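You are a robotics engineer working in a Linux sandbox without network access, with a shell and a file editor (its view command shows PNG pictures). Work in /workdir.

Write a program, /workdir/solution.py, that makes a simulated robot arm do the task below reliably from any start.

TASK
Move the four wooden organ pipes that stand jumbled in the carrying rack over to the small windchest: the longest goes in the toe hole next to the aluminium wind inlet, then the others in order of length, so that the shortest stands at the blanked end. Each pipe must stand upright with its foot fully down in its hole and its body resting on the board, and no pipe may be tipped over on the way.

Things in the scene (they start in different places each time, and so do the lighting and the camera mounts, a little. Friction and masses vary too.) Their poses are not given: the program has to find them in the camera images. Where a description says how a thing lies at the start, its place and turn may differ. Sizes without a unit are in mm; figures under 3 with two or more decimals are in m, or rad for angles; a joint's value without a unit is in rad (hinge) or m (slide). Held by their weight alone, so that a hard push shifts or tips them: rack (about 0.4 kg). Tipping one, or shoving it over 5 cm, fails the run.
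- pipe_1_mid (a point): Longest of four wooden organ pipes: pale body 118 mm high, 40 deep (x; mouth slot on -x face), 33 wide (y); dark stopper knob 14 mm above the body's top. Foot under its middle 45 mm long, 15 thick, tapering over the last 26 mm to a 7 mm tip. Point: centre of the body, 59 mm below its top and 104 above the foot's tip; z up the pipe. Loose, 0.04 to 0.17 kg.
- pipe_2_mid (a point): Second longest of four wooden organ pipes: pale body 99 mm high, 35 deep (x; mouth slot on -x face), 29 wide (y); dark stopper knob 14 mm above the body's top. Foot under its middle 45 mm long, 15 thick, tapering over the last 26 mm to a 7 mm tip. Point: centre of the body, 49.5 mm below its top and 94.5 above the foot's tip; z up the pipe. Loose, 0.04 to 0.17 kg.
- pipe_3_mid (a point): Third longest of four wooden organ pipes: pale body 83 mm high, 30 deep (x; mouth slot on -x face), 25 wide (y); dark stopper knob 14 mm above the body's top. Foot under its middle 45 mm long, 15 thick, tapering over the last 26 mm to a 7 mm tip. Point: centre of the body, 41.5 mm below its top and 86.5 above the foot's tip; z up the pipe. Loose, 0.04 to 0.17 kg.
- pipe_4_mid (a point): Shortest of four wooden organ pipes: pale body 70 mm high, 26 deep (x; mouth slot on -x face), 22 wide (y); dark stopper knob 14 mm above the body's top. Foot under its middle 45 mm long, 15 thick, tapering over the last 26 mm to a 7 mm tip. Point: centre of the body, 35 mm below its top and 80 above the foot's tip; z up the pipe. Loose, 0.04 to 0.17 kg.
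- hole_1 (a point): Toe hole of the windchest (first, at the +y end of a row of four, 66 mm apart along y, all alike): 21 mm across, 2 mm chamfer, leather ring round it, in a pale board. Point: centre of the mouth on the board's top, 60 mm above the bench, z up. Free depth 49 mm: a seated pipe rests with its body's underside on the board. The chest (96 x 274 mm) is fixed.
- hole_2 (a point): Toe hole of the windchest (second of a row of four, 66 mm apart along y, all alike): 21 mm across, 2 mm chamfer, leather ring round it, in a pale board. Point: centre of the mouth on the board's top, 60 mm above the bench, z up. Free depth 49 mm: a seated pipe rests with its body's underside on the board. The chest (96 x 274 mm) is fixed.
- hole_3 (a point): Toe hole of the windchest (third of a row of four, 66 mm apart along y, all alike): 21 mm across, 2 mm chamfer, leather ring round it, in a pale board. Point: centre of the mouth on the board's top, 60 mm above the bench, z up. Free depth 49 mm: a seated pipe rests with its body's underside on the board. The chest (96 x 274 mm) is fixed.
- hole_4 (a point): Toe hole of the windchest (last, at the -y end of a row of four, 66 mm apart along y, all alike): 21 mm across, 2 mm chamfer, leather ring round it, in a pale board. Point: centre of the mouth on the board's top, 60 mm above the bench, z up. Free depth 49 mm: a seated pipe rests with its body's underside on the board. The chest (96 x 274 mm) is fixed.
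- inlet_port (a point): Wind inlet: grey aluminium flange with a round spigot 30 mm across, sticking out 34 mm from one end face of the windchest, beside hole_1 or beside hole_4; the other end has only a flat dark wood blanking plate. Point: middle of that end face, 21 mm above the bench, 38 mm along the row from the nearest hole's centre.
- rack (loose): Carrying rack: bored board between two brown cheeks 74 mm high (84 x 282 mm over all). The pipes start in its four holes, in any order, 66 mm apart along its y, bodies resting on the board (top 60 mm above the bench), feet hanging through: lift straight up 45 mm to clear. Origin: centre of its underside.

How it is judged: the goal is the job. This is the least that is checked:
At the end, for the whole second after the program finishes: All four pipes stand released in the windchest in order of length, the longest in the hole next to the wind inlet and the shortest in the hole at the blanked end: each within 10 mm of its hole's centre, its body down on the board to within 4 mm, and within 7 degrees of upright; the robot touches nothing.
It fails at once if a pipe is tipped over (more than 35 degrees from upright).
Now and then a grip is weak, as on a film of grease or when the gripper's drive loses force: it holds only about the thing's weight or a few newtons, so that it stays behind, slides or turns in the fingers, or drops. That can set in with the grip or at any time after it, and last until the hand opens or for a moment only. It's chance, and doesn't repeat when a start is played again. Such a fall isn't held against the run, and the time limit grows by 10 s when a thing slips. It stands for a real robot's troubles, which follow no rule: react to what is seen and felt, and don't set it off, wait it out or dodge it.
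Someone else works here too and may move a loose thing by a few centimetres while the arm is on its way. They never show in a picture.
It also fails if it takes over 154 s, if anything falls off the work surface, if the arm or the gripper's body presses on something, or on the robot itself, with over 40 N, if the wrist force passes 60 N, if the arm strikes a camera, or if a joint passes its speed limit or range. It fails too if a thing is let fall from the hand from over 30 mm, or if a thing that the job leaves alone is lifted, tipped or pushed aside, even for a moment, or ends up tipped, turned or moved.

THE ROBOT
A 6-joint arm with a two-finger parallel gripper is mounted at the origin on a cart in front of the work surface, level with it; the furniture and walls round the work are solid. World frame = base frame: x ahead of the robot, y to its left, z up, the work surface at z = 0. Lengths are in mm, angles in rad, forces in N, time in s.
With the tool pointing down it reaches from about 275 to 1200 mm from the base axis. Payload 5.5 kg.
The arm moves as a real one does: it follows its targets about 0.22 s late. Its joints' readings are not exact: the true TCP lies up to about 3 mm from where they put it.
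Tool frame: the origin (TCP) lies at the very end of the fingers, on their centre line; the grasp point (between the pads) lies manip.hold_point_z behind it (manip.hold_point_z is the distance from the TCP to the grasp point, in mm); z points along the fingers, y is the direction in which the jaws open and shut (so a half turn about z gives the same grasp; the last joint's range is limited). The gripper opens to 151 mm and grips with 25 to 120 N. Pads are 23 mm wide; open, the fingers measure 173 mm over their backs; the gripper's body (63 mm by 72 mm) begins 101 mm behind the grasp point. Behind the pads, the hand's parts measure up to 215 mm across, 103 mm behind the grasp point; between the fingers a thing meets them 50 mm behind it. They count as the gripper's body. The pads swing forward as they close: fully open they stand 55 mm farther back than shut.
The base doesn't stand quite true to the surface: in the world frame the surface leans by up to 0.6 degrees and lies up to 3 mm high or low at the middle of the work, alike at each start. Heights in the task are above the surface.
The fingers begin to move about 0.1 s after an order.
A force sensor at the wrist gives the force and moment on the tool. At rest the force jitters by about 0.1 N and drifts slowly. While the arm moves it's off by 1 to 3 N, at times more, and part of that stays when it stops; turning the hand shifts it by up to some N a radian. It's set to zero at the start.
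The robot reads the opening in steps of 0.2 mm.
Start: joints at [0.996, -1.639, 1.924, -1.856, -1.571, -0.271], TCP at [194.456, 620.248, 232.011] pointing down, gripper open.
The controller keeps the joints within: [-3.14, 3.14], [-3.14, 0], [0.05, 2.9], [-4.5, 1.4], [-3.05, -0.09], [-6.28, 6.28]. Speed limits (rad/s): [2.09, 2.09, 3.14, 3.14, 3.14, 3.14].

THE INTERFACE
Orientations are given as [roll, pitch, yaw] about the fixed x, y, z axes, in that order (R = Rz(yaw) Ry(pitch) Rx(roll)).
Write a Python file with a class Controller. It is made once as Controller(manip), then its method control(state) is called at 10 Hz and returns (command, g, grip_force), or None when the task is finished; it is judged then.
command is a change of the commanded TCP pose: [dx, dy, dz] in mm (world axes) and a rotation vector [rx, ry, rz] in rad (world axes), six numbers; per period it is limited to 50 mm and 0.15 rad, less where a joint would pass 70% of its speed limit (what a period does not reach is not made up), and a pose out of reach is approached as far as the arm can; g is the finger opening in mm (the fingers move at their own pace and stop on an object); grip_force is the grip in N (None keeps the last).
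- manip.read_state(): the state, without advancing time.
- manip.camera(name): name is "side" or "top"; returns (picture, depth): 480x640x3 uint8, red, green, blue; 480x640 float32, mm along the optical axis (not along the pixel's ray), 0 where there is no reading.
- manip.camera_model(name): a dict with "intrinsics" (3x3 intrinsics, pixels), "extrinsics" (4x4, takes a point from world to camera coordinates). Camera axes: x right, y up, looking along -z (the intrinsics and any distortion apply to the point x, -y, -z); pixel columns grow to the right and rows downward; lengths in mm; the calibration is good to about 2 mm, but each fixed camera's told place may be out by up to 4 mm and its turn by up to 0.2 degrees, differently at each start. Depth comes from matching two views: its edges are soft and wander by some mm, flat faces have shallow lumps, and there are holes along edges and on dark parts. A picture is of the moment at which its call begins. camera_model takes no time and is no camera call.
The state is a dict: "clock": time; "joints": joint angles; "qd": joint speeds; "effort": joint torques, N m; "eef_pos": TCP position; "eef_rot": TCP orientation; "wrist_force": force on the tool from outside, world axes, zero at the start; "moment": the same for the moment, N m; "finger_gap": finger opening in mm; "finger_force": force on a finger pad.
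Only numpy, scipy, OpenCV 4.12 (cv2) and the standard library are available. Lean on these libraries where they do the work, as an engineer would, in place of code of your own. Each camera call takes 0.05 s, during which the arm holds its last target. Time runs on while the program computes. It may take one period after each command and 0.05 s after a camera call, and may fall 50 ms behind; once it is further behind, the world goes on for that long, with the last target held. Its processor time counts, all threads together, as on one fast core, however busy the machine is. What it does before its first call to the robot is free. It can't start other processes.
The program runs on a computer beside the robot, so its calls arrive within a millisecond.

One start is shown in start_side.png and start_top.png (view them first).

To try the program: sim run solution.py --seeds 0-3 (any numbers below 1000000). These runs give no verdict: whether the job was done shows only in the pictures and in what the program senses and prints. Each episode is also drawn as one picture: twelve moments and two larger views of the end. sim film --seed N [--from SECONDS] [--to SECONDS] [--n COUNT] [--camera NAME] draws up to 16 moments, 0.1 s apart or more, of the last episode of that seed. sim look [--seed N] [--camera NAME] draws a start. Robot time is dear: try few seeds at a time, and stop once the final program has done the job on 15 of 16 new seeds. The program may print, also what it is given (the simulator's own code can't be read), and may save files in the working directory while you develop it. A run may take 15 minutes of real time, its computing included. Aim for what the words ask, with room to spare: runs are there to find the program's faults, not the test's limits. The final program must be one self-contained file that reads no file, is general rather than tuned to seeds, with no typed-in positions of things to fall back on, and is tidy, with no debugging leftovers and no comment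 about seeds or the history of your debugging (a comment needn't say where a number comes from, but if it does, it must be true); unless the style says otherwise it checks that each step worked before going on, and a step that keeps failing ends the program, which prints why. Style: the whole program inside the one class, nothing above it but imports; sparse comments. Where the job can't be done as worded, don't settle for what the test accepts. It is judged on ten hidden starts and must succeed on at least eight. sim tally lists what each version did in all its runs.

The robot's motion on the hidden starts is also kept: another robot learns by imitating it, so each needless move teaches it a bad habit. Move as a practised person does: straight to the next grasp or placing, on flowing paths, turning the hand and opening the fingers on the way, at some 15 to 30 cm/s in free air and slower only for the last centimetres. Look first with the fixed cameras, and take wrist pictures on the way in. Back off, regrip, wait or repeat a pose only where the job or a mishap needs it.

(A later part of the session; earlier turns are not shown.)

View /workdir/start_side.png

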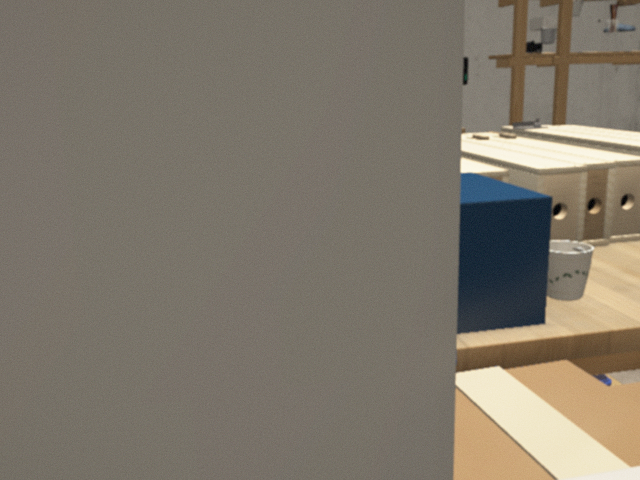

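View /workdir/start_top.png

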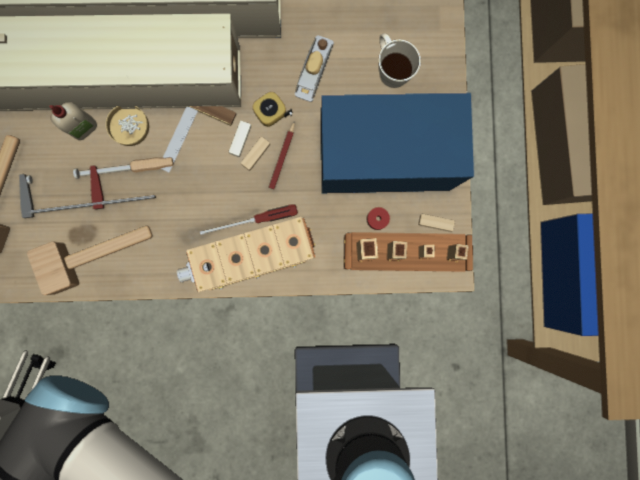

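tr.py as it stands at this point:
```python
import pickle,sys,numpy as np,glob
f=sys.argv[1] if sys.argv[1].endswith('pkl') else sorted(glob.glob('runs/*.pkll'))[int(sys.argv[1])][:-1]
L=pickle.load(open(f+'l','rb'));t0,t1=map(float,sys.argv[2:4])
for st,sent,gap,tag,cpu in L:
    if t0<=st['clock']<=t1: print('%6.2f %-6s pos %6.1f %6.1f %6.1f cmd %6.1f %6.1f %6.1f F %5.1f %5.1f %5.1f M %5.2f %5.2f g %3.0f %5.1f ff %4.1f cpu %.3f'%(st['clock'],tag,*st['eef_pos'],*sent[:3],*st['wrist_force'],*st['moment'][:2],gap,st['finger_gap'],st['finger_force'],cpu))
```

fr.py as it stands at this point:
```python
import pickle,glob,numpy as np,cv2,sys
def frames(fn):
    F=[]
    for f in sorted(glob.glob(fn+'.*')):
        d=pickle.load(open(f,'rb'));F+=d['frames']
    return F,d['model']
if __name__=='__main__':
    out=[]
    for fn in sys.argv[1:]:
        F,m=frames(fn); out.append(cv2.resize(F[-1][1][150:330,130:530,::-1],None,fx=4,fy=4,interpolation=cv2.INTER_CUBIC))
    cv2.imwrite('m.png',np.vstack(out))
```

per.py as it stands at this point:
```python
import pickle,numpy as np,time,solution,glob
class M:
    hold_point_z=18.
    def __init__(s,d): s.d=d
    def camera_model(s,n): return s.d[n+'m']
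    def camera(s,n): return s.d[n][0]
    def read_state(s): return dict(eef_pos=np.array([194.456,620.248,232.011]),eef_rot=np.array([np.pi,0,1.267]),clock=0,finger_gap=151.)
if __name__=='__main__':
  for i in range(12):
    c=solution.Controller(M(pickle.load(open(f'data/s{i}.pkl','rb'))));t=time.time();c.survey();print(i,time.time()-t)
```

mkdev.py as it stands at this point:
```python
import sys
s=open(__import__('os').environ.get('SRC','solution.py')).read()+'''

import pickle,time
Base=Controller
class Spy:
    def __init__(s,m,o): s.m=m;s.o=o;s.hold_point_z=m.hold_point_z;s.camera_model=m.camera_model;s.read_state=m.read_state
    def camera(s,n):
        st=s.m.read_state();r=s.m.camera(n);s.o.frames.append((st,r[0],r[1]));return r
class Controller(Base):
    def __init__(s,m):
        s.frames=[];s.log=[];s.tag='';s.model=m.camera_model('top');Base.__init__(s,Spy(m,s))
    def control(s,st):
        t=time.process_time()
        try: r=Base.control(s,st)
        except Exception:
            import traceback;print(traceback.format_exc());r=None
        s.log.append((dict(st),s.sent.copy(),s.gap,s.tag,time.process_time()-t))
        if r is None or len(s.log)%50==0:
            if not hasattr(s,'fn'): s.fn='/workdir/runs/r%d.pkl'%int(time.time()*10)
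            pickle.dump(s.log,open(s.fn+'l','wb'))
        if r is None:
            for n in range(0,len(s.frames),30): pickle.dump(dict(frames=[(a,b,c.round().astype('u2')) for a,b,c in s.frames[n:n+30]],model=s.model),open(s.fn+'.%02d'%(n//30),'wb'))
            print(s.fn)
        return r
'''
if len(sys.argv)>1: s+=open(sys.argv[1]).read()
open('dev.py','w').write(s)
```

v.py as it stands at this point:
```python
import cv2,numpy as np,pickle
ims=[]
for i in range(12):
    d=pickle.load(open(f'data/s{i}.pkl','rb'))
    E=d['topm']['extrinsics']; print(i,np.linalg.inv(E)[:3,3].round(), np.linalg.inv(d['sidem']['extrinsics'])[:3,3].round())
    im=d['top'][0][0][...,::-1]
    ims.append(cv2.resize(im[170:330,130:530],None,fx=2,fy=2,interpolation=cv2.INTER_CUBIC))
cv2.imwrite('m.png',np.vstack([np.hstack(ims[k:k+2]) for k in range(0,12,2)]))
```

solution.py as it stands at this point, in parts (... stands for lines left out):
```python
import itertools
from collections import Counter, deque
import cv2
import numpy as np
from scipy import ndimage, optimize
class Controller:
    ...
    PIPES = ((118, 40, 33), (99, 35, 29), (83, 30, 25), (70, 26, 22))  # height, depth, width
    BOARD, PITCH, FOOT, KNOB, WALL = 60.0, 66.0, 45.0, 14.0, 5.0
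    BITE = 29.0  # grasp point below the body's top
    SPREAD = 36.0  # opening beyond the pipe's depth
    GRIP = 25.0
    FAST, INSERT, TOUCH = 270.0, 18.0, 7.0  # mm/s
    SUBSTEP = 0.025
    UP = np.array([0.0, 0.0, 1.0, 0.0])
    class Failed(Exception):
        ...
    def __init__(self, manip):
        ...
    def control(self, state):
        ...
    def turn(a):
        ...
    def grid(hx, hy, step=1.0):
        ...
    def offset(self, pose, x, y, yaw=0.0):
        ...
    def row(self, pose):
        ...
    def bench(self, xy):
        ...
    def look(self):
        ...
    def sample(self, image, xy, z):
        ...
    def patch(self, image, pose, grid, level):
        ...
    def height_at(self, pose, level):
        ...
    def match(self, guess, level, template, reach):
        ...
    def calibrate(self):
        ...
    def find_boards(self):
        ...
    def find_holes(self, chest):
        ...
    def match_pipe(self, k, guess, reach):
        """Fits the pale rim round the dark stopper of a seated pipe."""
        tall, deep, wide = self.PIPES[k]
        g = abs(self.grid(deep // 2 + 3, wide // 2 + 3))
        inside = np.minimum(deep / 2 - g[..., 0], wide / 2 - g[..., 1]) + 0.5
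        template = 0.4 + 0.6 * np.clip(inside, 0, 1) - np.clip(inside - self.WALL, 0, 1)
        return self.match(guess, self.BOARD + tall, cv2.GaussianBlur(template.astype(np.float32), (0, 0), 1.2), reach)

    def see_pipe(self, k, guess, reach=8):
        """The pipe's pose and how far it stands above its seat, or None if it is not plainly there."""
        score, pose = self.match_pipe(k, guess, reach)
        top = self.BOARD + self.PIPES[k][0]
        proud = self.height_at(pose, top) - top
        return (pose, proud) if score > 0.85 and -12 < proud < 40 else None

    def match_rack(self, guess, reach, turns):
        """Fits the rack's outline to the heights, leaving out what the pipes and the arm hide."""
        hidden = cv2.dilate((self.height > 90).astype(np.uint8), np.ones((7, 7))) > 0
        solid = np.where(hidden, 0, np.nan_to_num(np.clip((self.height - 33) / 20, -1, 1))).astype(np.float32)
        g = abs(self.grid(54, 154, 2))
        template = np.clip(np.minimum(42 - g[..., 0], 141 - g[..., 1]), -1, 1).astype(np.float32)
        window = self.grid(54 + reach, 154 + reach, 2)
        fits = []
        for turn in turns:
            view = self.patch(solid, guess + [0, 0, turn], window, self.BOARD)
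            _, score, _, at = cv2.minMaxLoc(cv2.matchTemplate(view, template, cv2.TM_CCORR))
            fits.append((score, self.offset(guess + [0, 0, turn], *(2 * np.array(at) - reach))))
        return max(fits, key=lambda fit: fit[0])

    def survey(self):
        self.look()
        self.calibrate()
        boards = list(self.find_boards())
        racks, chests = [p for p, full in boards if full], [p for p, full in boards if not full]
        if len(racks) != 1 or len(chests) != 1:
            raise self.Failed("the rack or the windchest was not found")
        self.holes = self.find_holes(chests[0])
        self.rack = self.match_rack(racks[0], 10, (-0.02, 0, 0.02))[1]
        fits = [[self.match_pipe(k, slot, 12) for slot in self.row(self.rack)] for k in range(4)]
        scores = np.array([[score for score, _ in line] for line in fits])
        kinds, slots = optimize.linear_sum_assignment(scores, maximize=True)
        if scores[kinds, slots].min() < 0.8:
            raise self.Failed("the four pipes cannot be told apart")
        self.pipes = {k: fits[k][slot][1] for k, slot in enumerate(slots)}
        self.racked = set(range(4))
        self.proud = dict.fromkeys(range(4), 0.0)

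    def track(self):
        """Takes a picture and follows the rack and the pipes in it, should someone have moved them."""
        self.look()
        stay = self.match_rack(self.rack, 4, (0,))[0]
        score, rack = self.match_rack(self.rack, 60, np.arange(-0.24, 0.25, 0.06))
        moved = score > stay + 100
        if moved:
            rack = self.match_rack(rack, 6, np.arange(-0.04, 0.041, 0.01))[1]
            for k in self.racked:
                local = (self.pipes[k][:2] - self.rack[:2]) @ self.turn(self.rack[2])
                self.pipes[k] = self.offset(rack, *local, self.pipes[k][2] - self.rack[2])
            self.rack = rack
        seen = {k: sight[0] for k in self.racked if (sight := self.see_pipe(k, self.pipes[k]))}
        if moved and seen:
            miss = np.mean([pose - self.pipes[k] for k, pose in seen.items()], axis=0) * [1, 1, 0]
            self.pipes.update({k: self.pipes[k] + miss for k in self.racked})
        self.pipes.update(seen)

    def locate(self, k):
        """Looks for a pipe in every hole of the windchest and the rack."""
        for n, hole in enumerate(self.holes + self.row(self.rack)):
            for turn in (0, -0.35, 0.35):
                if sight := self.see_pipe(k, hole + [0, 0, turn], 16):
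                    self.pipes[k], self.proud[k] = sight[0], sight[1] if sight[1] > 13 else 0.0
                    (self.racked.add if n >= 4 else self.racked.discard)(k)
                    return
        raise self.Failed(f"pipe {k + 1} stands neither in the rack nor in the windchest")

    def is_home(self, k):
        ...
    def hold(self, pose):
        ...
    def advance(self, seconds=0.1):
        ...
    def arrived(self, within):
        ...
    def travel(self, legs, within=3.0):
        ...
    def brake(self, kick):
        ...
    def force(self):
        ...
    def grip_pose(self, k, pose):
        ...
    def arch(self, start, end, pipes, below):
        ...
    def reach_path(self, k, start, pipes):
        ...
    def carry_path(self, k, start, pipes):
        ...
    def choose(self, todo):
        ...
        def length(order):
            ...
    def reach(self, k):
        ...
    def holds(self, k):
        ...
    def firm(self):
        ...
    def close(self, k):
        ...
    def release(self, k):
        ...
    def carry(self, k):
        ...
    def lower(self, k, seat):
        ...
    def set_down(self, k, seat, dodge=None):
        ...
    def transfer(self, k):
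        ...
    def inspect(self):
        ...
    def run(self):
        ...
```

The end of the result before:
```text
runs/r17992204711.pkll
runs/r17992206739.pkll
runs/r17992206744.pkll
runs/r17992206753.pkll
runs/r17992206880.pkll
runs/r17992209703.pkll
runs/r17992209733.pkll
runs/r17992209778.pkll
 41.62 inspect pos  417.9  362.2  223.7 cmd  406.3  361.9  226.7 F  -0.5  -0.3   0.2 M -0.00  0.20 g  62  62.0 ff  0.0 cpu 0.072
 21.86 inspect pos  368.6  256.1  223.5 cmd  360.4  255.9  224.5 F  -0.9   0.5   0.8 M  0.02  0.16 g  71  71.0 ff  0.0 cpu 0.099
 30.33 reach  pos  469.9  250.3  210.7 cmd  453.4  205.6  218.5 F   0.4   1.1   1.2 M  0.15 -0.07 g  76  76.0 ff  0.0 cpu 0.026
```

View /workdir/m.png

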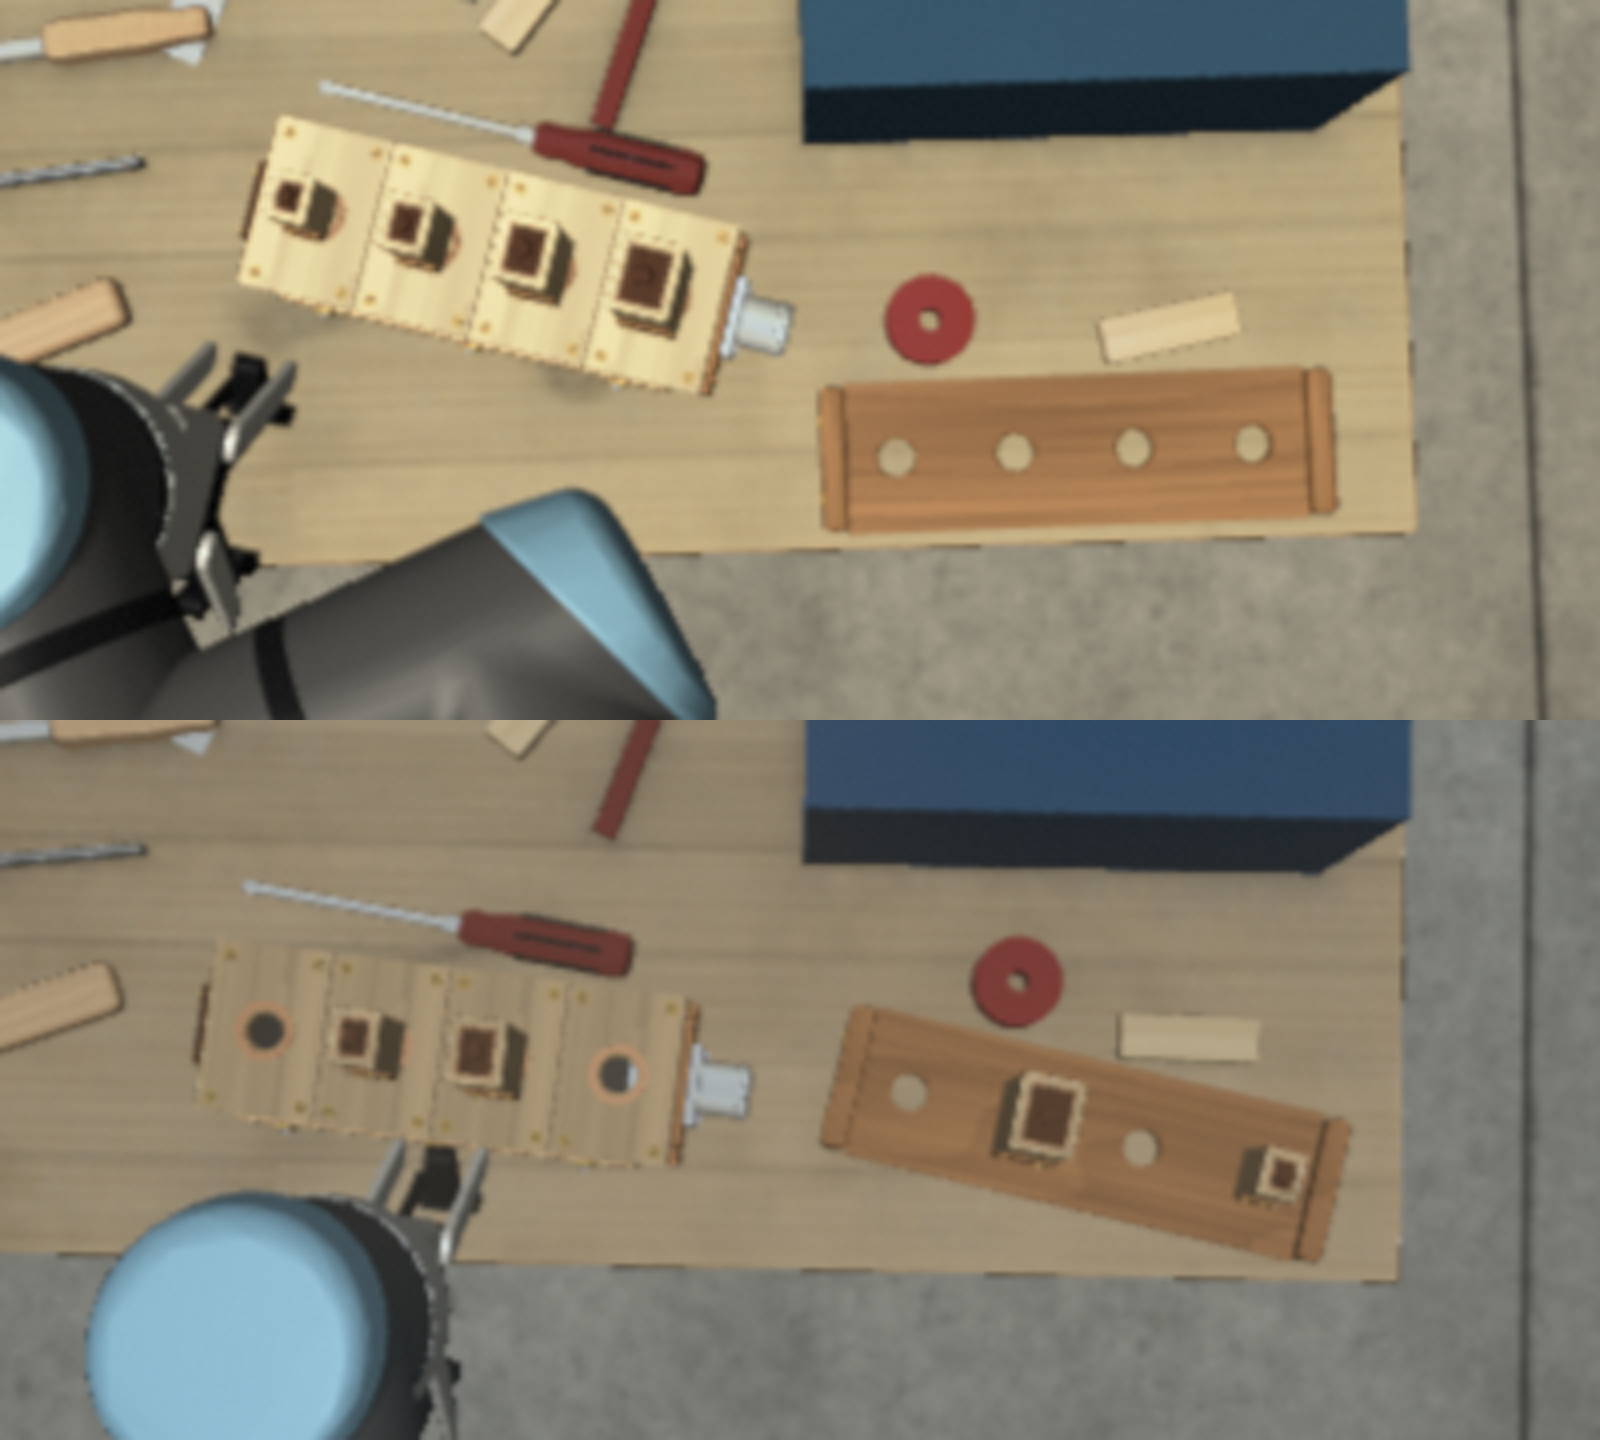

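```bash
cd /workdir; python3 tr.py runs/r17992209733.pkl 12.5 21 | awk 'NR%2==0'; python3 tr.py runs/r17992209703.pkl 20 25
python3 - <<'E'
from fr import *
F,m=frames('runs/r17992209778.pkl')
ims=[]
for st,rgb,d in F[:-1]:
    im=rgb[170:330,130:530,::-1].copy();cv2.putText(im,'%.1f y%d z%d'%(st['clock'],*st['eef_pos'][1:]),(5,15),0,.5,(0,0,255),1);ims.append(im)
ims=ims[::2][:44];print(len(ims));ims+=[ims[0]*0]*(-len(ims)%4)
cv2.imwrite('m.png',np.vstack([np.hstack(ims[k:k+4]) for k in range(0,len(ims),4)]))
E
```

View /workdir/m.png

```text
 12.71 reach  pos  444.2 -102.8  132.6 cmd  444.1 -103.0  112.0 F  -1.2   0.1  -0.3 M  0.02 -0.01 g  71  71.0 ff  0.0 cpu 0.030
 12.96 close  pos  444.0 -102.9  116.3 cmd  444.1 -103.0  112.0 F   0.1  -0.1  -0.4 M  0.02 -0.02 g  27  71.0 ff  0.0 cpu 0.000
 13.16 close  pos  444.0 -102.9  112.8 cmd  444.1 -103.0  112.0 F  -0.1   0.1  -0.2 M  0.01 -0.03 g  27  40.7 ff  0.0 cpu 0.000
 13.36 carry  pos  444.3 -103.1  112.6 cmd  444.1 -103.0  119.7 F  -2.3   1.2   7.4 M  0.59  1.14 g  27  34.4 ff 24.5 cpu 0.000
 13.56 carry  pos  443.9 -102.8  115.6 cmd  444.1 -103.0  143.5 F  -0.0   0.1  -1.9 M  0.03 -0.01 g  27  34.6 ff 20.7 cpu 0.000
 13.76 carry  pos  444.0 -102.9  130.8 cmd  444.1 -103.0  179.5 F  -0.1   0.0  -1.2 M  0.03 -0.01 g  27  34.6 ff 17.7 cpu 0.000
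 13.96 carry  pos  444.3 -103.1  159.7 cmd  444.3 -101.5  222.0 F   0.0  -0.2  -2.3 M  0.03 -0.00 g  27  34.6 ff 17.7 cpu 0.000
 14.16 carry  pos  444.7 -102.6  197.9 cmd  444.9  -95.6  272.1 F   0.0   0.5  -0.7 M -0.00  0.01 g  27  34.6 ff 17.7 cpu 0.000
 14.36 carry  pos  445.3  -99.1  243.6 cmd  446.7  -79.4  315.7 F  -0.4  -1.2  -0.8 M -0.01 -0.01 g  27  34.6 ff 17.7 cpu 0.000
 14.56 carry  pos  446.7  -88.7  290.6 cmd  451.5  -37.5  329.4 F  -0.3  -1.5   0.4 M -0.16  0.02 g  27  34.6 ff 17.7 cpu 0.000
 14.76 carry  pos  450.1  -59.8  319.2 cmd  457.4   15.0  324.0 F  -0.2  -1.1  -0.1 M -0.15  0.02 g  27  34.6 ff 17.7 cpu 0.000
 14.96 carry  pos  455.4  -13.9  324.9 cmd  463.0   65.2  306.6 F  -1.0  -0.6  -0.6 M  0.01  0.00 g  27  34.6 ff 17.7 cpu 0.000
 15.16 carry  pos  461.2   36.0  315.3 cmd  468.6  114.5  285.4 F   0.4   0.8  -0.7 M  0.02  0.01 g  27  34.6 ff 17.7 cpu 0.000
 15.36 carry  pos  466.8   85.5  297.0 cmd  474.2  163.8  264.2 F  -0.7  -0.1  -0.9 M  0.02 -0.01 g  27  34.6 ff 17.7 cpu 0.000
 15.56 carry  pos  472.4  134.8  276.4 cmd  479.7  213.2  242.9 F  -0.6   0.2  -1.1 M  0.01 -0.01 g  27  34.6 ff 17.7 cpu 0.000
 15.76 carry  pos  477.9  184.0  255.3 cmd  483.7  248.2  220.4 F   0.0  -0.3  -1.4 M  0.08 -0.02 g  27  34.6 ff 17.7 cpu 0.001
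 15.96 lower  pos  482.3  226.6  233.4 cmd  484.6  255.9  197.2 F  -0.4   1.0  -0.7 M  0.23 -0.02 g  27  34.6 ff 17.7 cpu 0.000
 16.16 lower  pos  484.2  248.9  210.5 cmd  484.6  255.9  174.7 F  -0.7   0.7  -0.9 M  0.17 -0.01 g  27  34.6 ff 17.7 cpu 0.000
 16.36 lower  pos  484.5  254.7  187.5 cmd  484.6  255.9  163.5 F  -0.1   0.2  -1.3 M  0.05 -0.01 g  27  34.6 ff 17.7 cpu 0.000
 16.56 lower  pos  484.4  255.7  170.6 cmd  484.6  255.9  159.9 F   0.2   0.2  -1.4 M  0.04  0.01 g  27  34.6 ff 17.7 cpu 0.000
 16.76 lower  pos  484.4  255.9  162.8 cmd  484.6  255.9  156.3 F  -0.1  -0.2  -1.4 M  0.02 -0.00 g  27  34.6 ff 17.7 cpu 0.000
 16.96 lower  pos  484.4  255.9  158.5 cmd  484.6  255.9  152.7 F  -0.2   0.1  -0.7 M  0.02 -0.01 g  27  34.6 ff 17.7 cpu 0.000
 17.16 lower  pos  484.4  255.9  154.7 cmd  484.6  255.9  149.1 F  -0.2   0.2  -1.0 M  0.02 -0.01 g  27  34.6 ff 17.7 cpu 0.000
 17.36 lower  pos  484.4  255.9  151.1 cmd  484.6  255.9  145.5 F  -0.5   0.2  -1.0 M  0.01 -0.00 g  27  34.6 ff 17.7 cpu 0.000
 17.56 lower  pos  484.4  255.9  147.5 cmd  484.6  255.9  141.9 F   0.1   0.1  -1.2 M  0.03 -0.00 g  27  34.6 ff 17.7 cpu 0.000
 17.76 lower  pos  484.4  255.9  143.9 cmd  484.6  255.9  138.3 F  -0.0   0.2  -0.9 M  0.01  0.00 g  27  34.6 ff 17.7 cpu 0.000
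 17.96 lower  pos  484.4  255.9  140.3 cmd  484.6  255.9  134.7 F  -0.2  -0.0  -1.0 M  0.03 -0.00 g  27  34.6 ff 17.7 cpu 0.000
 18.16 lower  pos  484.4  255.9  136.7 cmd  484.6  255.9  131.1 F  -0.1  -0.4  -1.1 M  0.01  0.01 g  27  34.6 ff 17.7 cpu 0.000
 18.36 lower  pos  484.4  255.9  133.1 cmd  484.6  255.9  127.5 F  -0.5  -0.1  -1.0 M  0.01  0.00 g  27  34.6 ff 17.7 cpu 0.000
 18.56 lower  pos  484.4  255.9  129.5 cmd  484.6  255.9  123.9 F   0.1   0.2  -1.1 M  0.01  0.00 g  27  34.6 ff 17.7 cpu 0.000
 18.76 lower  pos  484.4  255.9  125.9 cmd  484.6  255.9  120.3 F  -0.0   0.1  -1.1 M -0.01  0.01 g  27  34.6 ff 17.7 cpu 0.000
 18.96 lower  pos  484.4  255.9  122.3 cmd  484.6  255.9  117.5 F  -0.4   0.2  -1.1 M  0.01 -0.00 g  27  34.6 ff 17.7 cpu 0.000
 19.16 lower  pos  484.4  255.9  119.1 cmd  484.6  255.9  115.8 F  -0.4   0.1  -1.0 M  0.01 -0.01 g  27  34.6 ff 17.7 cpu 0.001
 19.36 lower  pos  484.4  255.9  116.8 cmd  484.6  255.9  114.4 F  -0.1   0.0  -0.9 M  0.01 -0.01 g  27  34.6 ff 17.7 cpu 0.000
 19.56 lower  pos  484.6  256.0  115.3 cmd  484.6  255.9  113.0 F  -0.1   0.3   1.9 M  0.12  0.12 g  27  34.6 ff 17.3 cpu 0.000
 19.76 lower  pos  484.6  256.0  113.9 cmd  484.6  255.9  111.6 F  -0.5  -0.1   1.9 M  0.03  0.20 g  27  34.6 ff 17.3 cpu 0.000
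 19.96 lower  pos  484.6  256.0  112.5 cmd  484.6  255.9  110.2 F  -0.4   0.2   1.8 M  0.03  0.20 g  27  34.6 ff 17.3 cpu 0.000
 20.16 lower  pos  484.6  256.0  111.1 cmd  484.6  255.9  109.0 F  -0.4   0.3   1.8 M  0.02  0.20 g  27  34.6 ff 17.3 cpu 0.000
 20.36 open   pos  484.6  256.0  109.8 cmd  484.6  255.9  108.7 F  -0.6   0.1   1.5 M  0.02  0.18 g  71  34.6 ff 17.3 cpu 0.000
 20.56 inspect pos  484.6  255.9  108.9 cmd  484.6  255.9  113.5 F  -0.3  -0.1   0.6 M  0.01  0.00 g  71  48.8 ff  0.0 cpu 0.000
 20.76 inspect pos  484.4  255.9  110.8 cmd  484.6  255.9  146.3 F  -0.4  -0.2  -0.4 M  0.01 -0.01 g  71  71.0 ff  0.0 cpu 0.000
 20.96 inspect pos  484.4  255.9  129.4 cmd  475.5  255.9  192.1 F  -0.2   0.8  -0.8 M  0.02 -0.00 g  71  71.0 ff  0.0 cpu 0.000
 20.13 reach  pos  477.2  -60.9  118.6 cmd  477.5  -54.9  184.1 F   0.1  -0.4  -1.7 M  0.02 -0.00 g  76  76.0 ff  0.0 cpu 0.027
 20.28 reach  pos  477.6  -60.8  137.0 cmd  478.2  -31.6  202.8 F  -0.2  -0.6  -2.2 M -0.07 -0.02 g  76  76.0 ff  0.0 cpu 0.029
 20.43 reach  pos  478.2  -57.2  164.9 cmd  479.2    6.7  207.4 F   0.0  -1.7   0.0 M -0.27 -0.03 g  76  76.0 ff  0.0 cpu 0.025
 20.58 reach  pos  478.9  -42.0  188.7 cmd  480.2   47.1  210.1 F   0.1  -2.1   1.4 M -0.35  0.01 g  76  76.0 ff  0.0 cpu 0.025
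 20.73 reach  pos  479.9  -12.9  201.4 cmd  481.3   87.5  212.7 F  -0.1  -2.5  -0.3 M -0.25  0.02 g  76  76.0 ff  0.0 cpu 0.027
 20.88 reach  pos  480.9   23.8  207.3 cmd  482.4  127.9  215.4 F   0.3  -2.1   0.3 M -0.18  0.02 g  76  76.0 ff  0.0 cpu 0.026
 21.03 reach  pos  482.1   63.1  210.8 cmd  483.5  168.3  218.1 F  -0.3  -1.3   1.2 M -0.13  0.01 g  76  76.0 ff  0.0 cpu 0.034
 21.18 reach  pos  483.1  103.1  213.8 cmd  484.5  208.7  220.7 F   0.7  -1.3   1.4 M -0.13  0.01 g  76  76.0 ff  0.0 cpu 0.030
 21.33 reach  pos  484.2  143.3  216.6 cmd  485.6  249.1  223.2 F   1.7   0.3   1.4 M -0.12  0.02 g  76  76.0 ff  0.0 cpu 0.035
 21.48 reach  pos  485.3  183.6  219.3 cmd  486.6  288.9  224.2 F  -0.3  -0.9   0.0 M -0.13  0.01 g  76  76.0 ff  0.0 cpu 0.037
 21.63 reach  pos  486.3  223.9  221.9 cmd  487.3  315.7  216.3 F  -0.4  -0.9   0.1 M -0.12  0.02 g  76  76.0 ff  0.0 cpu 0.031
 21.78 reach  pos  487.4  263.4  223.4 cmd  487.5  325.2  197.8 F   0.8   0.5   1.8 M  0.05  0.00 g  76  76.0 ff  0.0 cpu 0.025
 21.93 reach  pos  487.9  295.8  219.4 cmd  486.7  322.3  189.5 F   0.5   0.7   1.7 M  0.19 -0.01 g  76  76.0 ff  0.0 cpu 0.036
 22.08 reach  pos  487.8  314.7  207.0 cmd  483.8  311.5  203.7 F   0.4   1.4  -0.6 M  0.23  0.00 g  76  76.0 ff  0.0 cpu 0.031
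 22.23 reach  pos  486.9  320.2  196.4 cmd  477.2  287.8  220.2 F   0.6   1.4  -1.5 M  0.20 -0.04 g  76  76.0 ff  0.0 cpu 0.035
 22.38 reach  pos  484.9  315.0  199.6 cmd  471.6  267.4  212.9 F   0.5   2.2  -0.7 M  0.29 -0.07 g  76  76.0 ff  0.0 cpu 0.031
 22.53 reach  pos  480.9  299.0  211.2 cmd  469.9  261.0  208.1 F   0.2  -0.5   1.0 M  0.14 -0.05 g  76  76.0 ff  0.0 cpu 0.037
 22.68 reach  pos  475.6  279.9  213.7 cmd  466.0  248.6  214.9 F  -0.2  -0.4   0.5 M -0.09  0.04 g  76  76.0 ff  0.0 cpu 0.038
 22.83 reach  pos  471.7  267.1  210.9 cmd  459.4  227.4  219.2 F  -0.2  -0.2  -0.9 M  0.03 -0.02 g  76  76.0 ff  0.0 cpu 0.035
 22.98 reach  pos  468.2  255.2  212.8 cmd  453.8  210.8  217.3 F   0.4   1.4  -0.6 M  0.18 -0.07 g  76  76.0 ff  0.0 cpu 0.036
 23.13 reach  pos  463.2  238.5  216.6 cmd  445.1  193.4  219.3 F  -0.6   0.1   0.1 M  0.06 -0.04 g  76  76.0 ff  0.0 cpu 0.038
 23.28 reach  pos  457.4  221.0  217.6 cmd  436.2  175.2  223.9 F  -0.8   0.7  -0.6 M  0.08 -0.05 g  76  76.0 ff  0.0 cpu 0.039
 23.43 reach  pos  450.0  203.6  218.8 cmd  437.3  176.3  224.1 F   1.1  -0.1  -0.5 M  0.09 -0.06 g  76  76.0 ff  0.0 cpu 0.038
 23.58 reach  pos  442.0  186.5  221.8 cmd  446.0  200.3  224.4 F  -1.8  -1.5  -0.0 M -0.18  0.10 g  76  76.0 ff  0.0 cpu 0.041
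 23.73 reach  pos  438.9  180.1  223.4 cmd  453.9  231.1  224.7 F  -1.6  -2.1  -0.7 M -0.35  0.14 g  76  76.0 ff  0.0 cpu 0.042
 23.88 reach  pos  442.9  191.1  224.2 cmd  462.3  258.6  224.9 F  -0.4  -0.7  -0.4 M -0.26  0.06 g  76  76.0 ff  0.0 cpu 0.045
 24.03 reach  pos  450.0  214.5  224.7 cmd  471.8  277.2  225.0 F  -1.1  -1.4   0.6 M -0.13  0.05 g  76  76.0 ff  0.0 cpu 0.031
 24.18 reach  pos  458.0  241.0  225.1 cmd  481.1  292.1  225.0 F  -0.3  -0.3   0.2 M  0.04  0.05 g  76  76.0 ff  0.0 cpu 0.030
 24.33 reach  pos  466.7  263.6  225.2 cmd  490.3  306.8  224.8 F  -0.8   0.4   0.2 M  0.04  0.03 g  76  76.0 ff  0.0 cpu 0.025
 24.48 reach  pos  475.7  281.5  225.2 cmd  496.8  317.3  217.7 F  -0.1  -0.7  -0.9 M -0.01  0.03 g  76  76.0 ff  0.0 cpu 0.025
 24.63 reach  pos  484.8  297.1  224.9 cmd  498.3  315.8  214.1 F   0.7   0.1  -0.2 M  0.00 -0.02 g  76  76.0 ff  0.0 cpu 0.033
 24.78 reach  pos  492.3  309.4  221.0 cmd  494.0  295.1  217.7 F   0.8   1.0  -0.1 M  0.16 -0.04 g  76  76.0 ff  0.0 cpu 0.025
 24.93 reach  pos  496.1  313.3  216.8 cmd  488.8  269.9  218.3 F   0.4   1.6  -0.3 M  0.31 -0.09 g  76  76.0 ff  0.0 cpu 0.029
40
```

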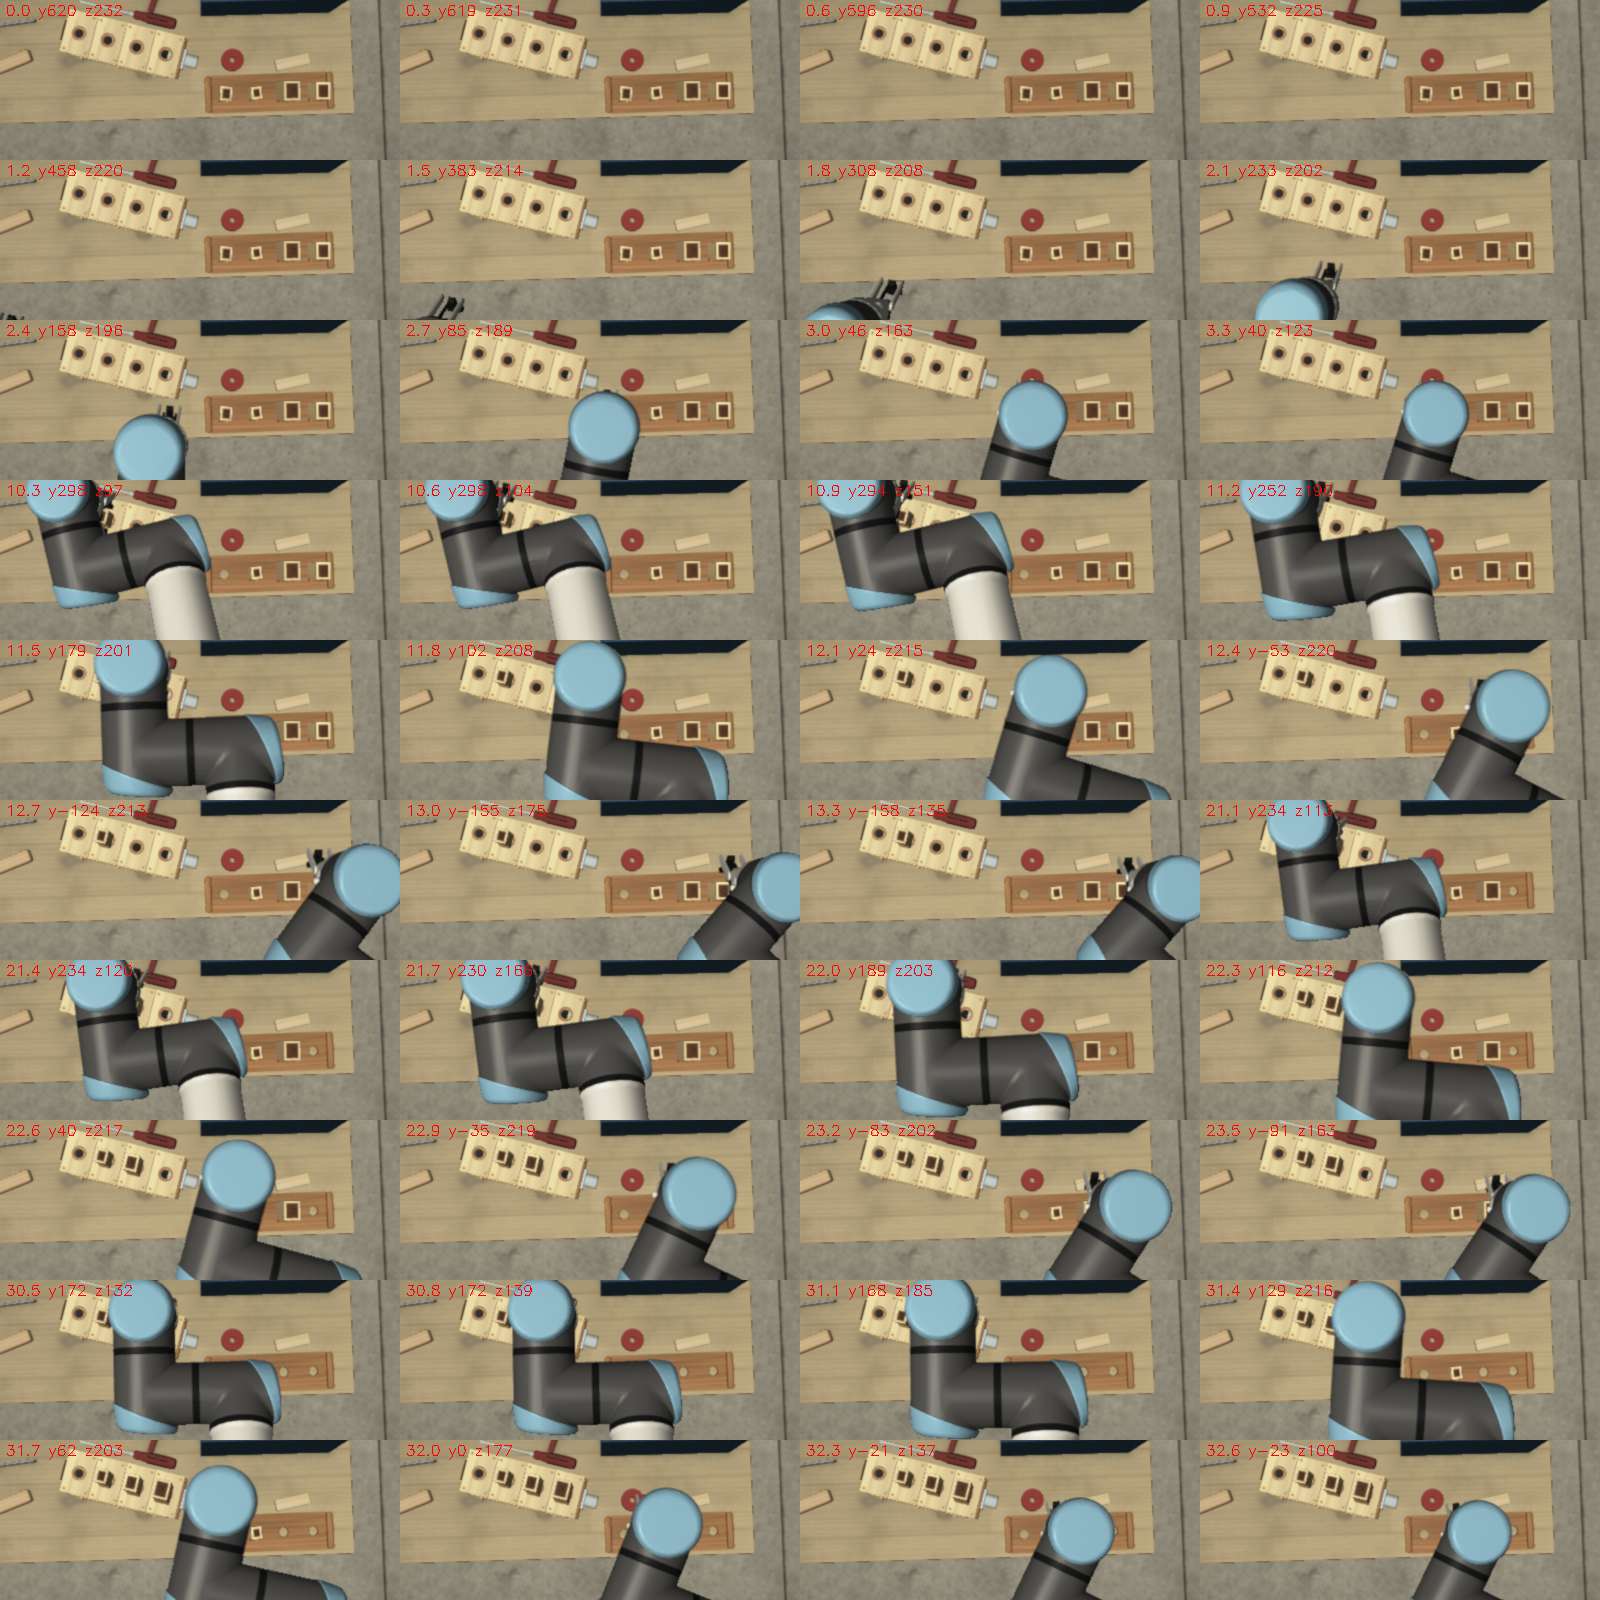

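```bash
cd /workdir; python3 - <<'E'
s=open('solution.py').read()
a=s.index("    def match_rack(");b=s.index("    def survey(")
s=s[:a]+'''    def match_rack(self, guess, reach, turns):
        """Fits the rack's outline to the heights, leaving out what the pipes and the arm hide.

        Returns the pose, the share of the rack that is seen there, and the share that contradicts it.
        """
        shown = cv2.dilate((self.height > 90).astype(np.uint8), np.ones((7, 7))) == 0
        raised = np.nan_to_num(np.clip((self.height - 33) / 20, -1, 1)) * (shown & ~self.chest_pixels)
        g = abs(self.grid(54, 154, 2))
        edge = np.minimum(42 - g[..., 0], 141 - g[..., 1])
        inner = np.clip(edge / 2 + 0.5, 0, 1).astype(np.float32)
        window = self.grid(54 + reach, 154 + reach, 2)
        fits = []
        for turn in turns:
            view = self.patch(raised, guess + [0, 0, turn], window, self.BOARD)
            high, low = np.maximum(view, 0), np.maximum(-view, 0)
            seen = cv2.matchTemplate(high, inner, cv2.TM_CCORR)
            wrong = cv2.matchTemplate(low, inner, cv2.TM_CCORR) + cv2.matchTemplate(high, 1 - inner, cv2.TM_CCORR)
            _, score, _, (u, v) = cv2.minMaxLoc(seen - 2 * wrong)
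            pose = self.offset(guess + [0, 0, turn], 2 * u - reach, 2 * v - reach)
            fits.append((score, pose, seen[v, u] / inner.sum(), wrong[v, u] / inner.sum()))
        return max(fits, key=lambda fit: fit[0])[1:]

'''+s[b:]
s=s.replace('''        self.rack = self.match_rack(racks[0], 10, (-0.02, 0, 0.02))[1]
''','''        local = abs((self.cloud[..., :2] - chests[0][:2]) @ self.turn(chests[0][2]))
        self.chest_pixels = (local < [58, 175]).all(-1)
        self.rack = self.match_rack(racks[0], 10, (-0.02, -0.01, 0, 0.01, 0.02))[0]
''')
a=s.index("    def track(");b=s.index("    def locate(")
s=s[:a]+'''    def track(self):
        """Takes a picture and follows the rack and its pipes. False if it has moved but is too hidden to place."""
        self.look()
        moved = self.match_rack(self.rack, 4, (0,))[2] > 0.02
        if moved:
            rack = self.match_rack(self.rack, 70, np.arange(-0.3, 0.31, 0.06))[0]
            rack, seen, wrong = self.match_rack(rack, 8, np.arange(-0.04, 0.041, 0.01))
            if seen < 0.3 or wrong > 0.02:
                return False
            for k in self.racked:
                local = (self.pipes[k][:2] - self.rack[:2]) @ self.turn(self.rack[2])
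                self.pipes[k] = self.offset(rack, *local, self.pipes[k][2] - self.rack[2])
            self.rack = rack
        sighted = {k: sight[0] for k in self.racked if (sight := self.see_pipe(k, self.pipes[k]))}
        if moved and sighted:
            miss = np.mean([pose - self.pipes[k] for k, pose in sighted.items()], axis=0) * [1, 1, 0]
            self.pipes.update({k: self.pipes[k] + miss for k in self.racked})
        self.pipes.update(sighted)
        return True

'''+s[b:]
s=s.replace('''        g = abs(self.grid(deep // 2 + 3, wide // 2 + 3))
        inside = np.minimum(deep / 2 - g[..., 0], wide / 2 - g[..., 1]) + 0.5
        template = 0.4 + 0.6 * np.clip(inside, 0, 1) - np.clip(inside - self.WALL, 0, 1)
''','''        g = abs(self.grid(deep // 2 - 2, wide // 2 - 2))
        template = np.clip(self.WALL + 0.5 - np.minimum(deep / 2 - g[..., 0], wide / 2 - g[..., 1]), 0, 1)
''')
open('solution.py','w').write(s)
s=open('mkdev.py').read()
a=s.index("        if r is None or len");b=s.index("        return r")
s=s[:a]+'''        if not hasattr(s,'fn'): s.fn='/workdir/runs/r%d.pkl'%int(time.time()*100);s.n=0;print(s.fn)
        if r is None or len(s.log)%10==0: pickle.dump(s.log,open(s.fn+'l','wb'))
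        if s.frames and (r is None or len(s.frames)>=5):
            pickle.dump(dict(frames=[(a,b,c.astype('u2')) for a,b,c in s.frames],model=s.model),open(s.fn+'.%03d'%s.n,'wb'));s.n+=1;s.frames=[]
'''+s[b:]
open('mkdev.py','w').write(s)
E
cat > tt.py <<'E'
import sys,copy,solution,numpy as np
from fr import frames
class M:
    hold_point_z=18.
    def camera_model(s,n): return s.m
    def camera(s,n): return s.f[1],s.f[2].astype('f4')
    def read_state(s): return s.f[0]
def load(fn):
    F,mod=frames(fn);m=M();m.m=mod;m.f=F[0];c=solution.Controller(m);c.survey();return F,m,c
if __name__=='__main__':
 rng=np.random.default_rng(0)
 for fn in sys.argv[1:]:
    F,m,c=load(fn);R=c.rack.copy();P=dict(c.pipes)
    for f in F[::2]:
        m.f=f;c.look();_,seen,wrong=c.match_rack(R,4,(0,))
        s='%5.1f y%4d seen %.2f wrong %.3f |'%(f[0]['clock'],f[0]['eef_pos'][1],seen,wrong)
        for t in range(5):
            a=t*np.pi/2 if t<4 else rng.uniform(0,7);d=np.r_[25*np.cos(a),25*np.sin(a),0 if t<4 else .1]
            c.rack=R+d;c.racked=set(range(4));c.pipes={k:c.offset(c.rack,*((P[k][:2]-R[:2])@c.turn(R[2])),P[k][2]-R[2]) for k in P}
            ok=c.track();s+=' %5s'%('%.1f'%max(np.linalg.norm(c.pipes[k][:2]-P[k][:2]) for k in P) if ok else 'look')
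        print(s)
    for k in range(4): print(k,[(round(c.match_pipe(j,c.holes[k],12)[0],2)) for j in range(4)],c.see_pipe(k,c.holes[k]),c.holes[k].round(2))
E
python3 tt.py runs/r17992209778.pkl runs/r17992209733.pkl
python3 - <<'E'
from per import *
np.set_printoptions(suppress=True,linewidth=200)
for i in range(12):
    c=solution.Controller(M(pickle.load(open(f'data/s{i}.pkl','rb'))));c.survey()
    S=np.array([[c.match_pipe(j,c.pipes[k],12)[0] for j in range(4)] for k in range(4)])
    print(i,np.diag(S).round(2),(S-np.eye(4)*9).max().round(2),np.round([c.see_pipe(k,c.pipes[k])[1] for k in range(4)]),np.round([np.degrees(c.pipes[k][2]-c.rack[2]) for k in range(4)]),np.round(c.match_rack(c.rack,4,(0,))[1:],3))
E
```

```text
  0.0 y 620 seen 0.46 wrong 0.017 |   0.0   0.0   0.0   0.0   0.0
  0.3 y 619 seen 0.47 wrong 0.011 |   0.0   0.0   0.0   0.0   0.0
  0.6 y 596 seen 0.47 wrong 0.016 |   0.0   0.0   0.0   0.0   0.0
  0.9 y 532 seen 0.48 wrong 0.016 |   0.0   0.0   0.0   0.0   0.0
  1.2 y 458 seen 0.46 wrong 0.021 |   0.0   0.0   0.0   0.0   0.0
  1.5 y 383 seen 0.48 wrong 0.018 |   0.0   0.0   0.0   0.0   0.0
  1.8 y 308 seen 0.46 wrong 0.014 |   0.0   0.0   0.0   0.0   0.0
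  2.1 y 233 seen 0.48 wrong 0.012 |   0.0   0.0   0.0   0.0   0.0
  2.4 y 158 seen 0.48 wrong 0.013 |   0.0   0.0   0.0   0.0   0.0
  2.7 y  85 seen 0.28 wrong 0.013 |  look  look  look  look  look
  3.0 y  46 seen 0.15 wrong 0.008 |  look  look  look  look  look
  3.3 y  40 seen 0.14 wrong 0.007 |  look  look  look  look  look
 10.3 y 298 seen 0.50 wrong 0.023 |  look  look  look  look  look
 10.6 y 298 seen 0.48 wrong 0.025 |  look  look  look  look  look
 10.9 y 294 seen 0.45 wrong 0.019 |   0.0   0.0   0.0   0.0   0.0
 11.2 y 252 seen 0.29 wrong 0.006 |  look  25.0  look  look  look
 11.5 y 179 seen 0.11 wrong 0.009 |  look  look  look  look  look
 11.8 y 102 seen 0.25 wrong 0.009 |  look  25.0  look  look  look
 12.1 y  24 seen 0.12 wrong 0.007 |  look  look  look  look  look
 12.4 y -53 seen 0.29 wrong 0.015 |  look  look  look  look  look
 12.7 y-124 seen 0.47 wrong 0.017 |   0.0   0.0   0.0   0.0   1.0
 13.0 y-155 seen 0.49 wrong 0.018 |   0.0   0.0   0.0   0.0   1.0
 13.3 y-158 seen 0.50 wrong 0.021 |   1.0  look   1.0  look  look
 21.1 y 234 seen 0.36 wrong 0.020 |   1.0   1.0   1.0   1.0   2.0
 21.4 y 234 seen 0.35 wrong 0.023 |  look   2.0  look   2.0  look
 21.7 y 230 seen 0.34 wrong 0.017 |   1.0   0.0   1.0   0.0   1.0
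 22.0 y 189 seen 0.23 wrong 0.017 |  look  look  look  look  look
 22.3 y 116 seen 0.40 wrong 0.020 |   0.0   0.0   0.0   0.0   0.0
 22.6 y  40 seen 0.27 wrong 0.012 |  look  look  look  look  look
 22.9 y -35 seen 0.23 wrong 0.018 |  look  look  look  look  look
 23.2 y -83 seen 0.39 wrong 0.016 |   1.4   0.0   1.3   0.0   1.3
 23.5 y -91 seen 0.40 wrong 0.015 |   1.4   0.0   1.4   0.0   1.4
 30.5 y 172 seen 0.35 wrong 0.023 |  look  look  look  look  look
 30.8 y 172 seen 0.36 wrong 0.028 |  look  look  look  look  look
 31.1 y 168 seen 0.33 wrong 0.017 |   2.3   3.2   2.2   3.2   2.2
 31.4 y 129 seen 0.51 wrong 0.028 |  look  look  look  look  look
 31.7 y  62 seen 0.50 wrong 0.025 |  look  look  look  look  look
 32.0 y   0 seen 0.23 wrong 0.018 |  look  look  look  look  look
 32.3 y -21 seen 0.28 wrong 0.014 |  look  look  look  look  look
 32.6 y -23 seen 0.30 wrong 0.017 |  look  look  look  look  look
0 [0.98, 0.94, 0.83, 0.81] (array([ 5.17796879e+02,  1.71106776e+02, -2.73930446e-01]), np.float32(5.5741425)) [ 5.1628e+02  1.7072e+02 -2.7000e-01]
1 [0.74, 0.98, 0.94, 0.81] (array([ 5.34780260e+02,  2.34263694e+02, -2.58844795e-01]), np.float32(6.327652)) [ 5.3361e+02  2.3440e+02 -2.7000e-01]
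2 [0.48, 0.74, 0.98, 0.96] (array([ 5.52373506e+02,  2.98164227e+02, -2.69712669e-01]), np.float32(1.852478)) [ 5.5093e+02  2.9809e+02 -2.7000e-01]
3 [0.4, 0.53, 0.37, 0.88] None [ 5.6826e+02  3.6178e+02 -2.7000e-01]
  0.0 y 620 seen 0.46 wrong 0.011 |   0.0   0.0   0.0   0.0   0.0
  0.3 y 619 seen 0.47 wrong 0.018 |   0.0   0.0   0.0   0.0   0.0
  0.6 y 597 seen 0.47 wrong 0.013 |   0.0   0.0   0.0   0.0   0.0
  0.9 y 534 seen 0.47 wrong 0.013 |   0.0   0.0   0.0   0.0   0.0
  1.2 y 462 seen 0.48 wrong 0.010 |   0.0   0.0   0.0   0.0   0.0
  1.5 y 389 seen 0.47 wrong 0.012 |   0.0   0.0   0.0   0.0   0.0
  1.8 y 316 seen 0.45 wrong 0.014 |   0.0   0.0   0.0   0.0   0.0
  2.1 y 243 seen 0.49 wrong 0.011 |   0.0   0.0   0.0   0.0   0.0
  2.4 y 170 seen 0.48 wrong 0.013 |   0.0   0.0   0.0   0.0   0.0
  2.7 y  97 seen 0.38 wrong 0.011 |   0.1   0.1   0.1   0.1   0.1
  3.0 y  42 seen 0.28 wrong 0.007 |  look  look  look  look  look
  3.3 y  29 seen 0.24 wrong 0.008 |  look  look  look  look  look
  9.9 y 321 seen 0.57 wrong 0.017 |   0.0   0.0   0.0   0.0   0.0
 10.2 y 321 seen 0.54 wrong 0.022 |  look  look  look  look  look
 10.5 y 317 seen 0.55 wrong 0.022 |  look  look  look  look  look
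 10.8 y 272 seen 0.54 wrong 0.021 |   1.3  look   1.3  look   1.3
 11.1 y 197 seen 0.54 wrong 0.021 |  look  look  look  look  look
 11.4 y 117 seen 0.52 wrong 0.021 |  look  look  look  look  look
 11.7 y  37 seen 0.24 wrong 0.007 |  look  look  look  look  look
 12.0 y -41 seen 0.26 wrong 0.013 |  look  look  look  look  look
 12.3 y -92 seen 0.31 wrong 0.015 |   1.3   2.6   0.0   2.6   2.6
 12.6 y-102 seen 0.34 wrong 0.016 |   1.3   0.0   0.0   0.0   0.0
 21.9 y 256 seen 0.67 wrong 0.030 |  look  look  look  look  look
0 [0.52, 0.74, 0.95, 0.94] None [ 4.7815e+02  1.9025e+02 -1.0000e-01]
1 [0.73, 0.97, 0.95, 0.8] (array([ 4.83221325e+02,  2.55944876e+02, -7.65111908e-02]), np.float32(3.9555054)) [ 4.8455e+02  2.5594e+02 -1.0000e-01]
2 [0.51, 0.7, 0.97, 0.96] (array([ 4.89805110e+02,  3.22088305e+02, -8.46883231e-02]), np.float32(4.521408)) [ 4.9095e+02  3.2163e+02 -1.0000e-01]
3 [0.31, 0.34, 0.31, 0.0] None [ 4.9735e+02  3.8732e+02 -1.0000e-01]
0 [0.98 0.99 0.98 0.98] 0.96 [4. 2. 1. 1.] [ 4.  7. -5.  2.] [0.485 0.017]
1 [0.99 0.99 0.99 0.98] 0.95 [8. 5. 4. 5.] [-7.  2.  2. -7.] [0.463 0.016]
2 [0.97 0.98 0.98 0.97] 0.97 [5. 5. 7. 7.] [-7.  6. -7.  4.] [0.482 0.019]
3 [0.99 0.99 0.98 0.99] 0.96 [6. 6. 3. 3.] [-1. -1. -6.  4.] [0.458 0.017]
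4 [0.98 0.98 0.98 0.97] 0.97 [3. 7. 1. 0.] [ 3.  0. -1.  6.] [0.513 0.015]
5 [0.98 0.96 0.97 0.95] 0.97 [5. 4. 5. 2.] [ 1.  3.  5. -1.] [0.419 0.014]
6 [0.98 0.98 0.97 0.96] 0.97 [5. 2. 3. 2.] [ 1.  3. -5. -1.] [0.464 0.011]
7 [0.98 0.97 0.97 0.97] 0.97 [4. 4. 3. 3.] [ 6. -6. -1. -8.] [0.457 0.015]
8 [0.98 0.97 0.98 0.97] 0.96 [4. 5. 3. 4.] [-4. -6.  2. -6.] [0.501 0.015]
9 [0.98 0.98 0.97 0.97] 0.97 [5. 9. 4. 3.] [-3.  5.  7.  1.] [0.462 0.012]
10 [0.98 0.98 0.98 0.98] 0.97 [ 4.  5.  3. -2.] [-4.  1. -3.  5.] [0.464 0.021]
11 [0.99 0.99 0.99 0.99] 0.93 [5. 5. 5. 2.] [ 7. -1.  5. -4.] [0.533 0.015]
```

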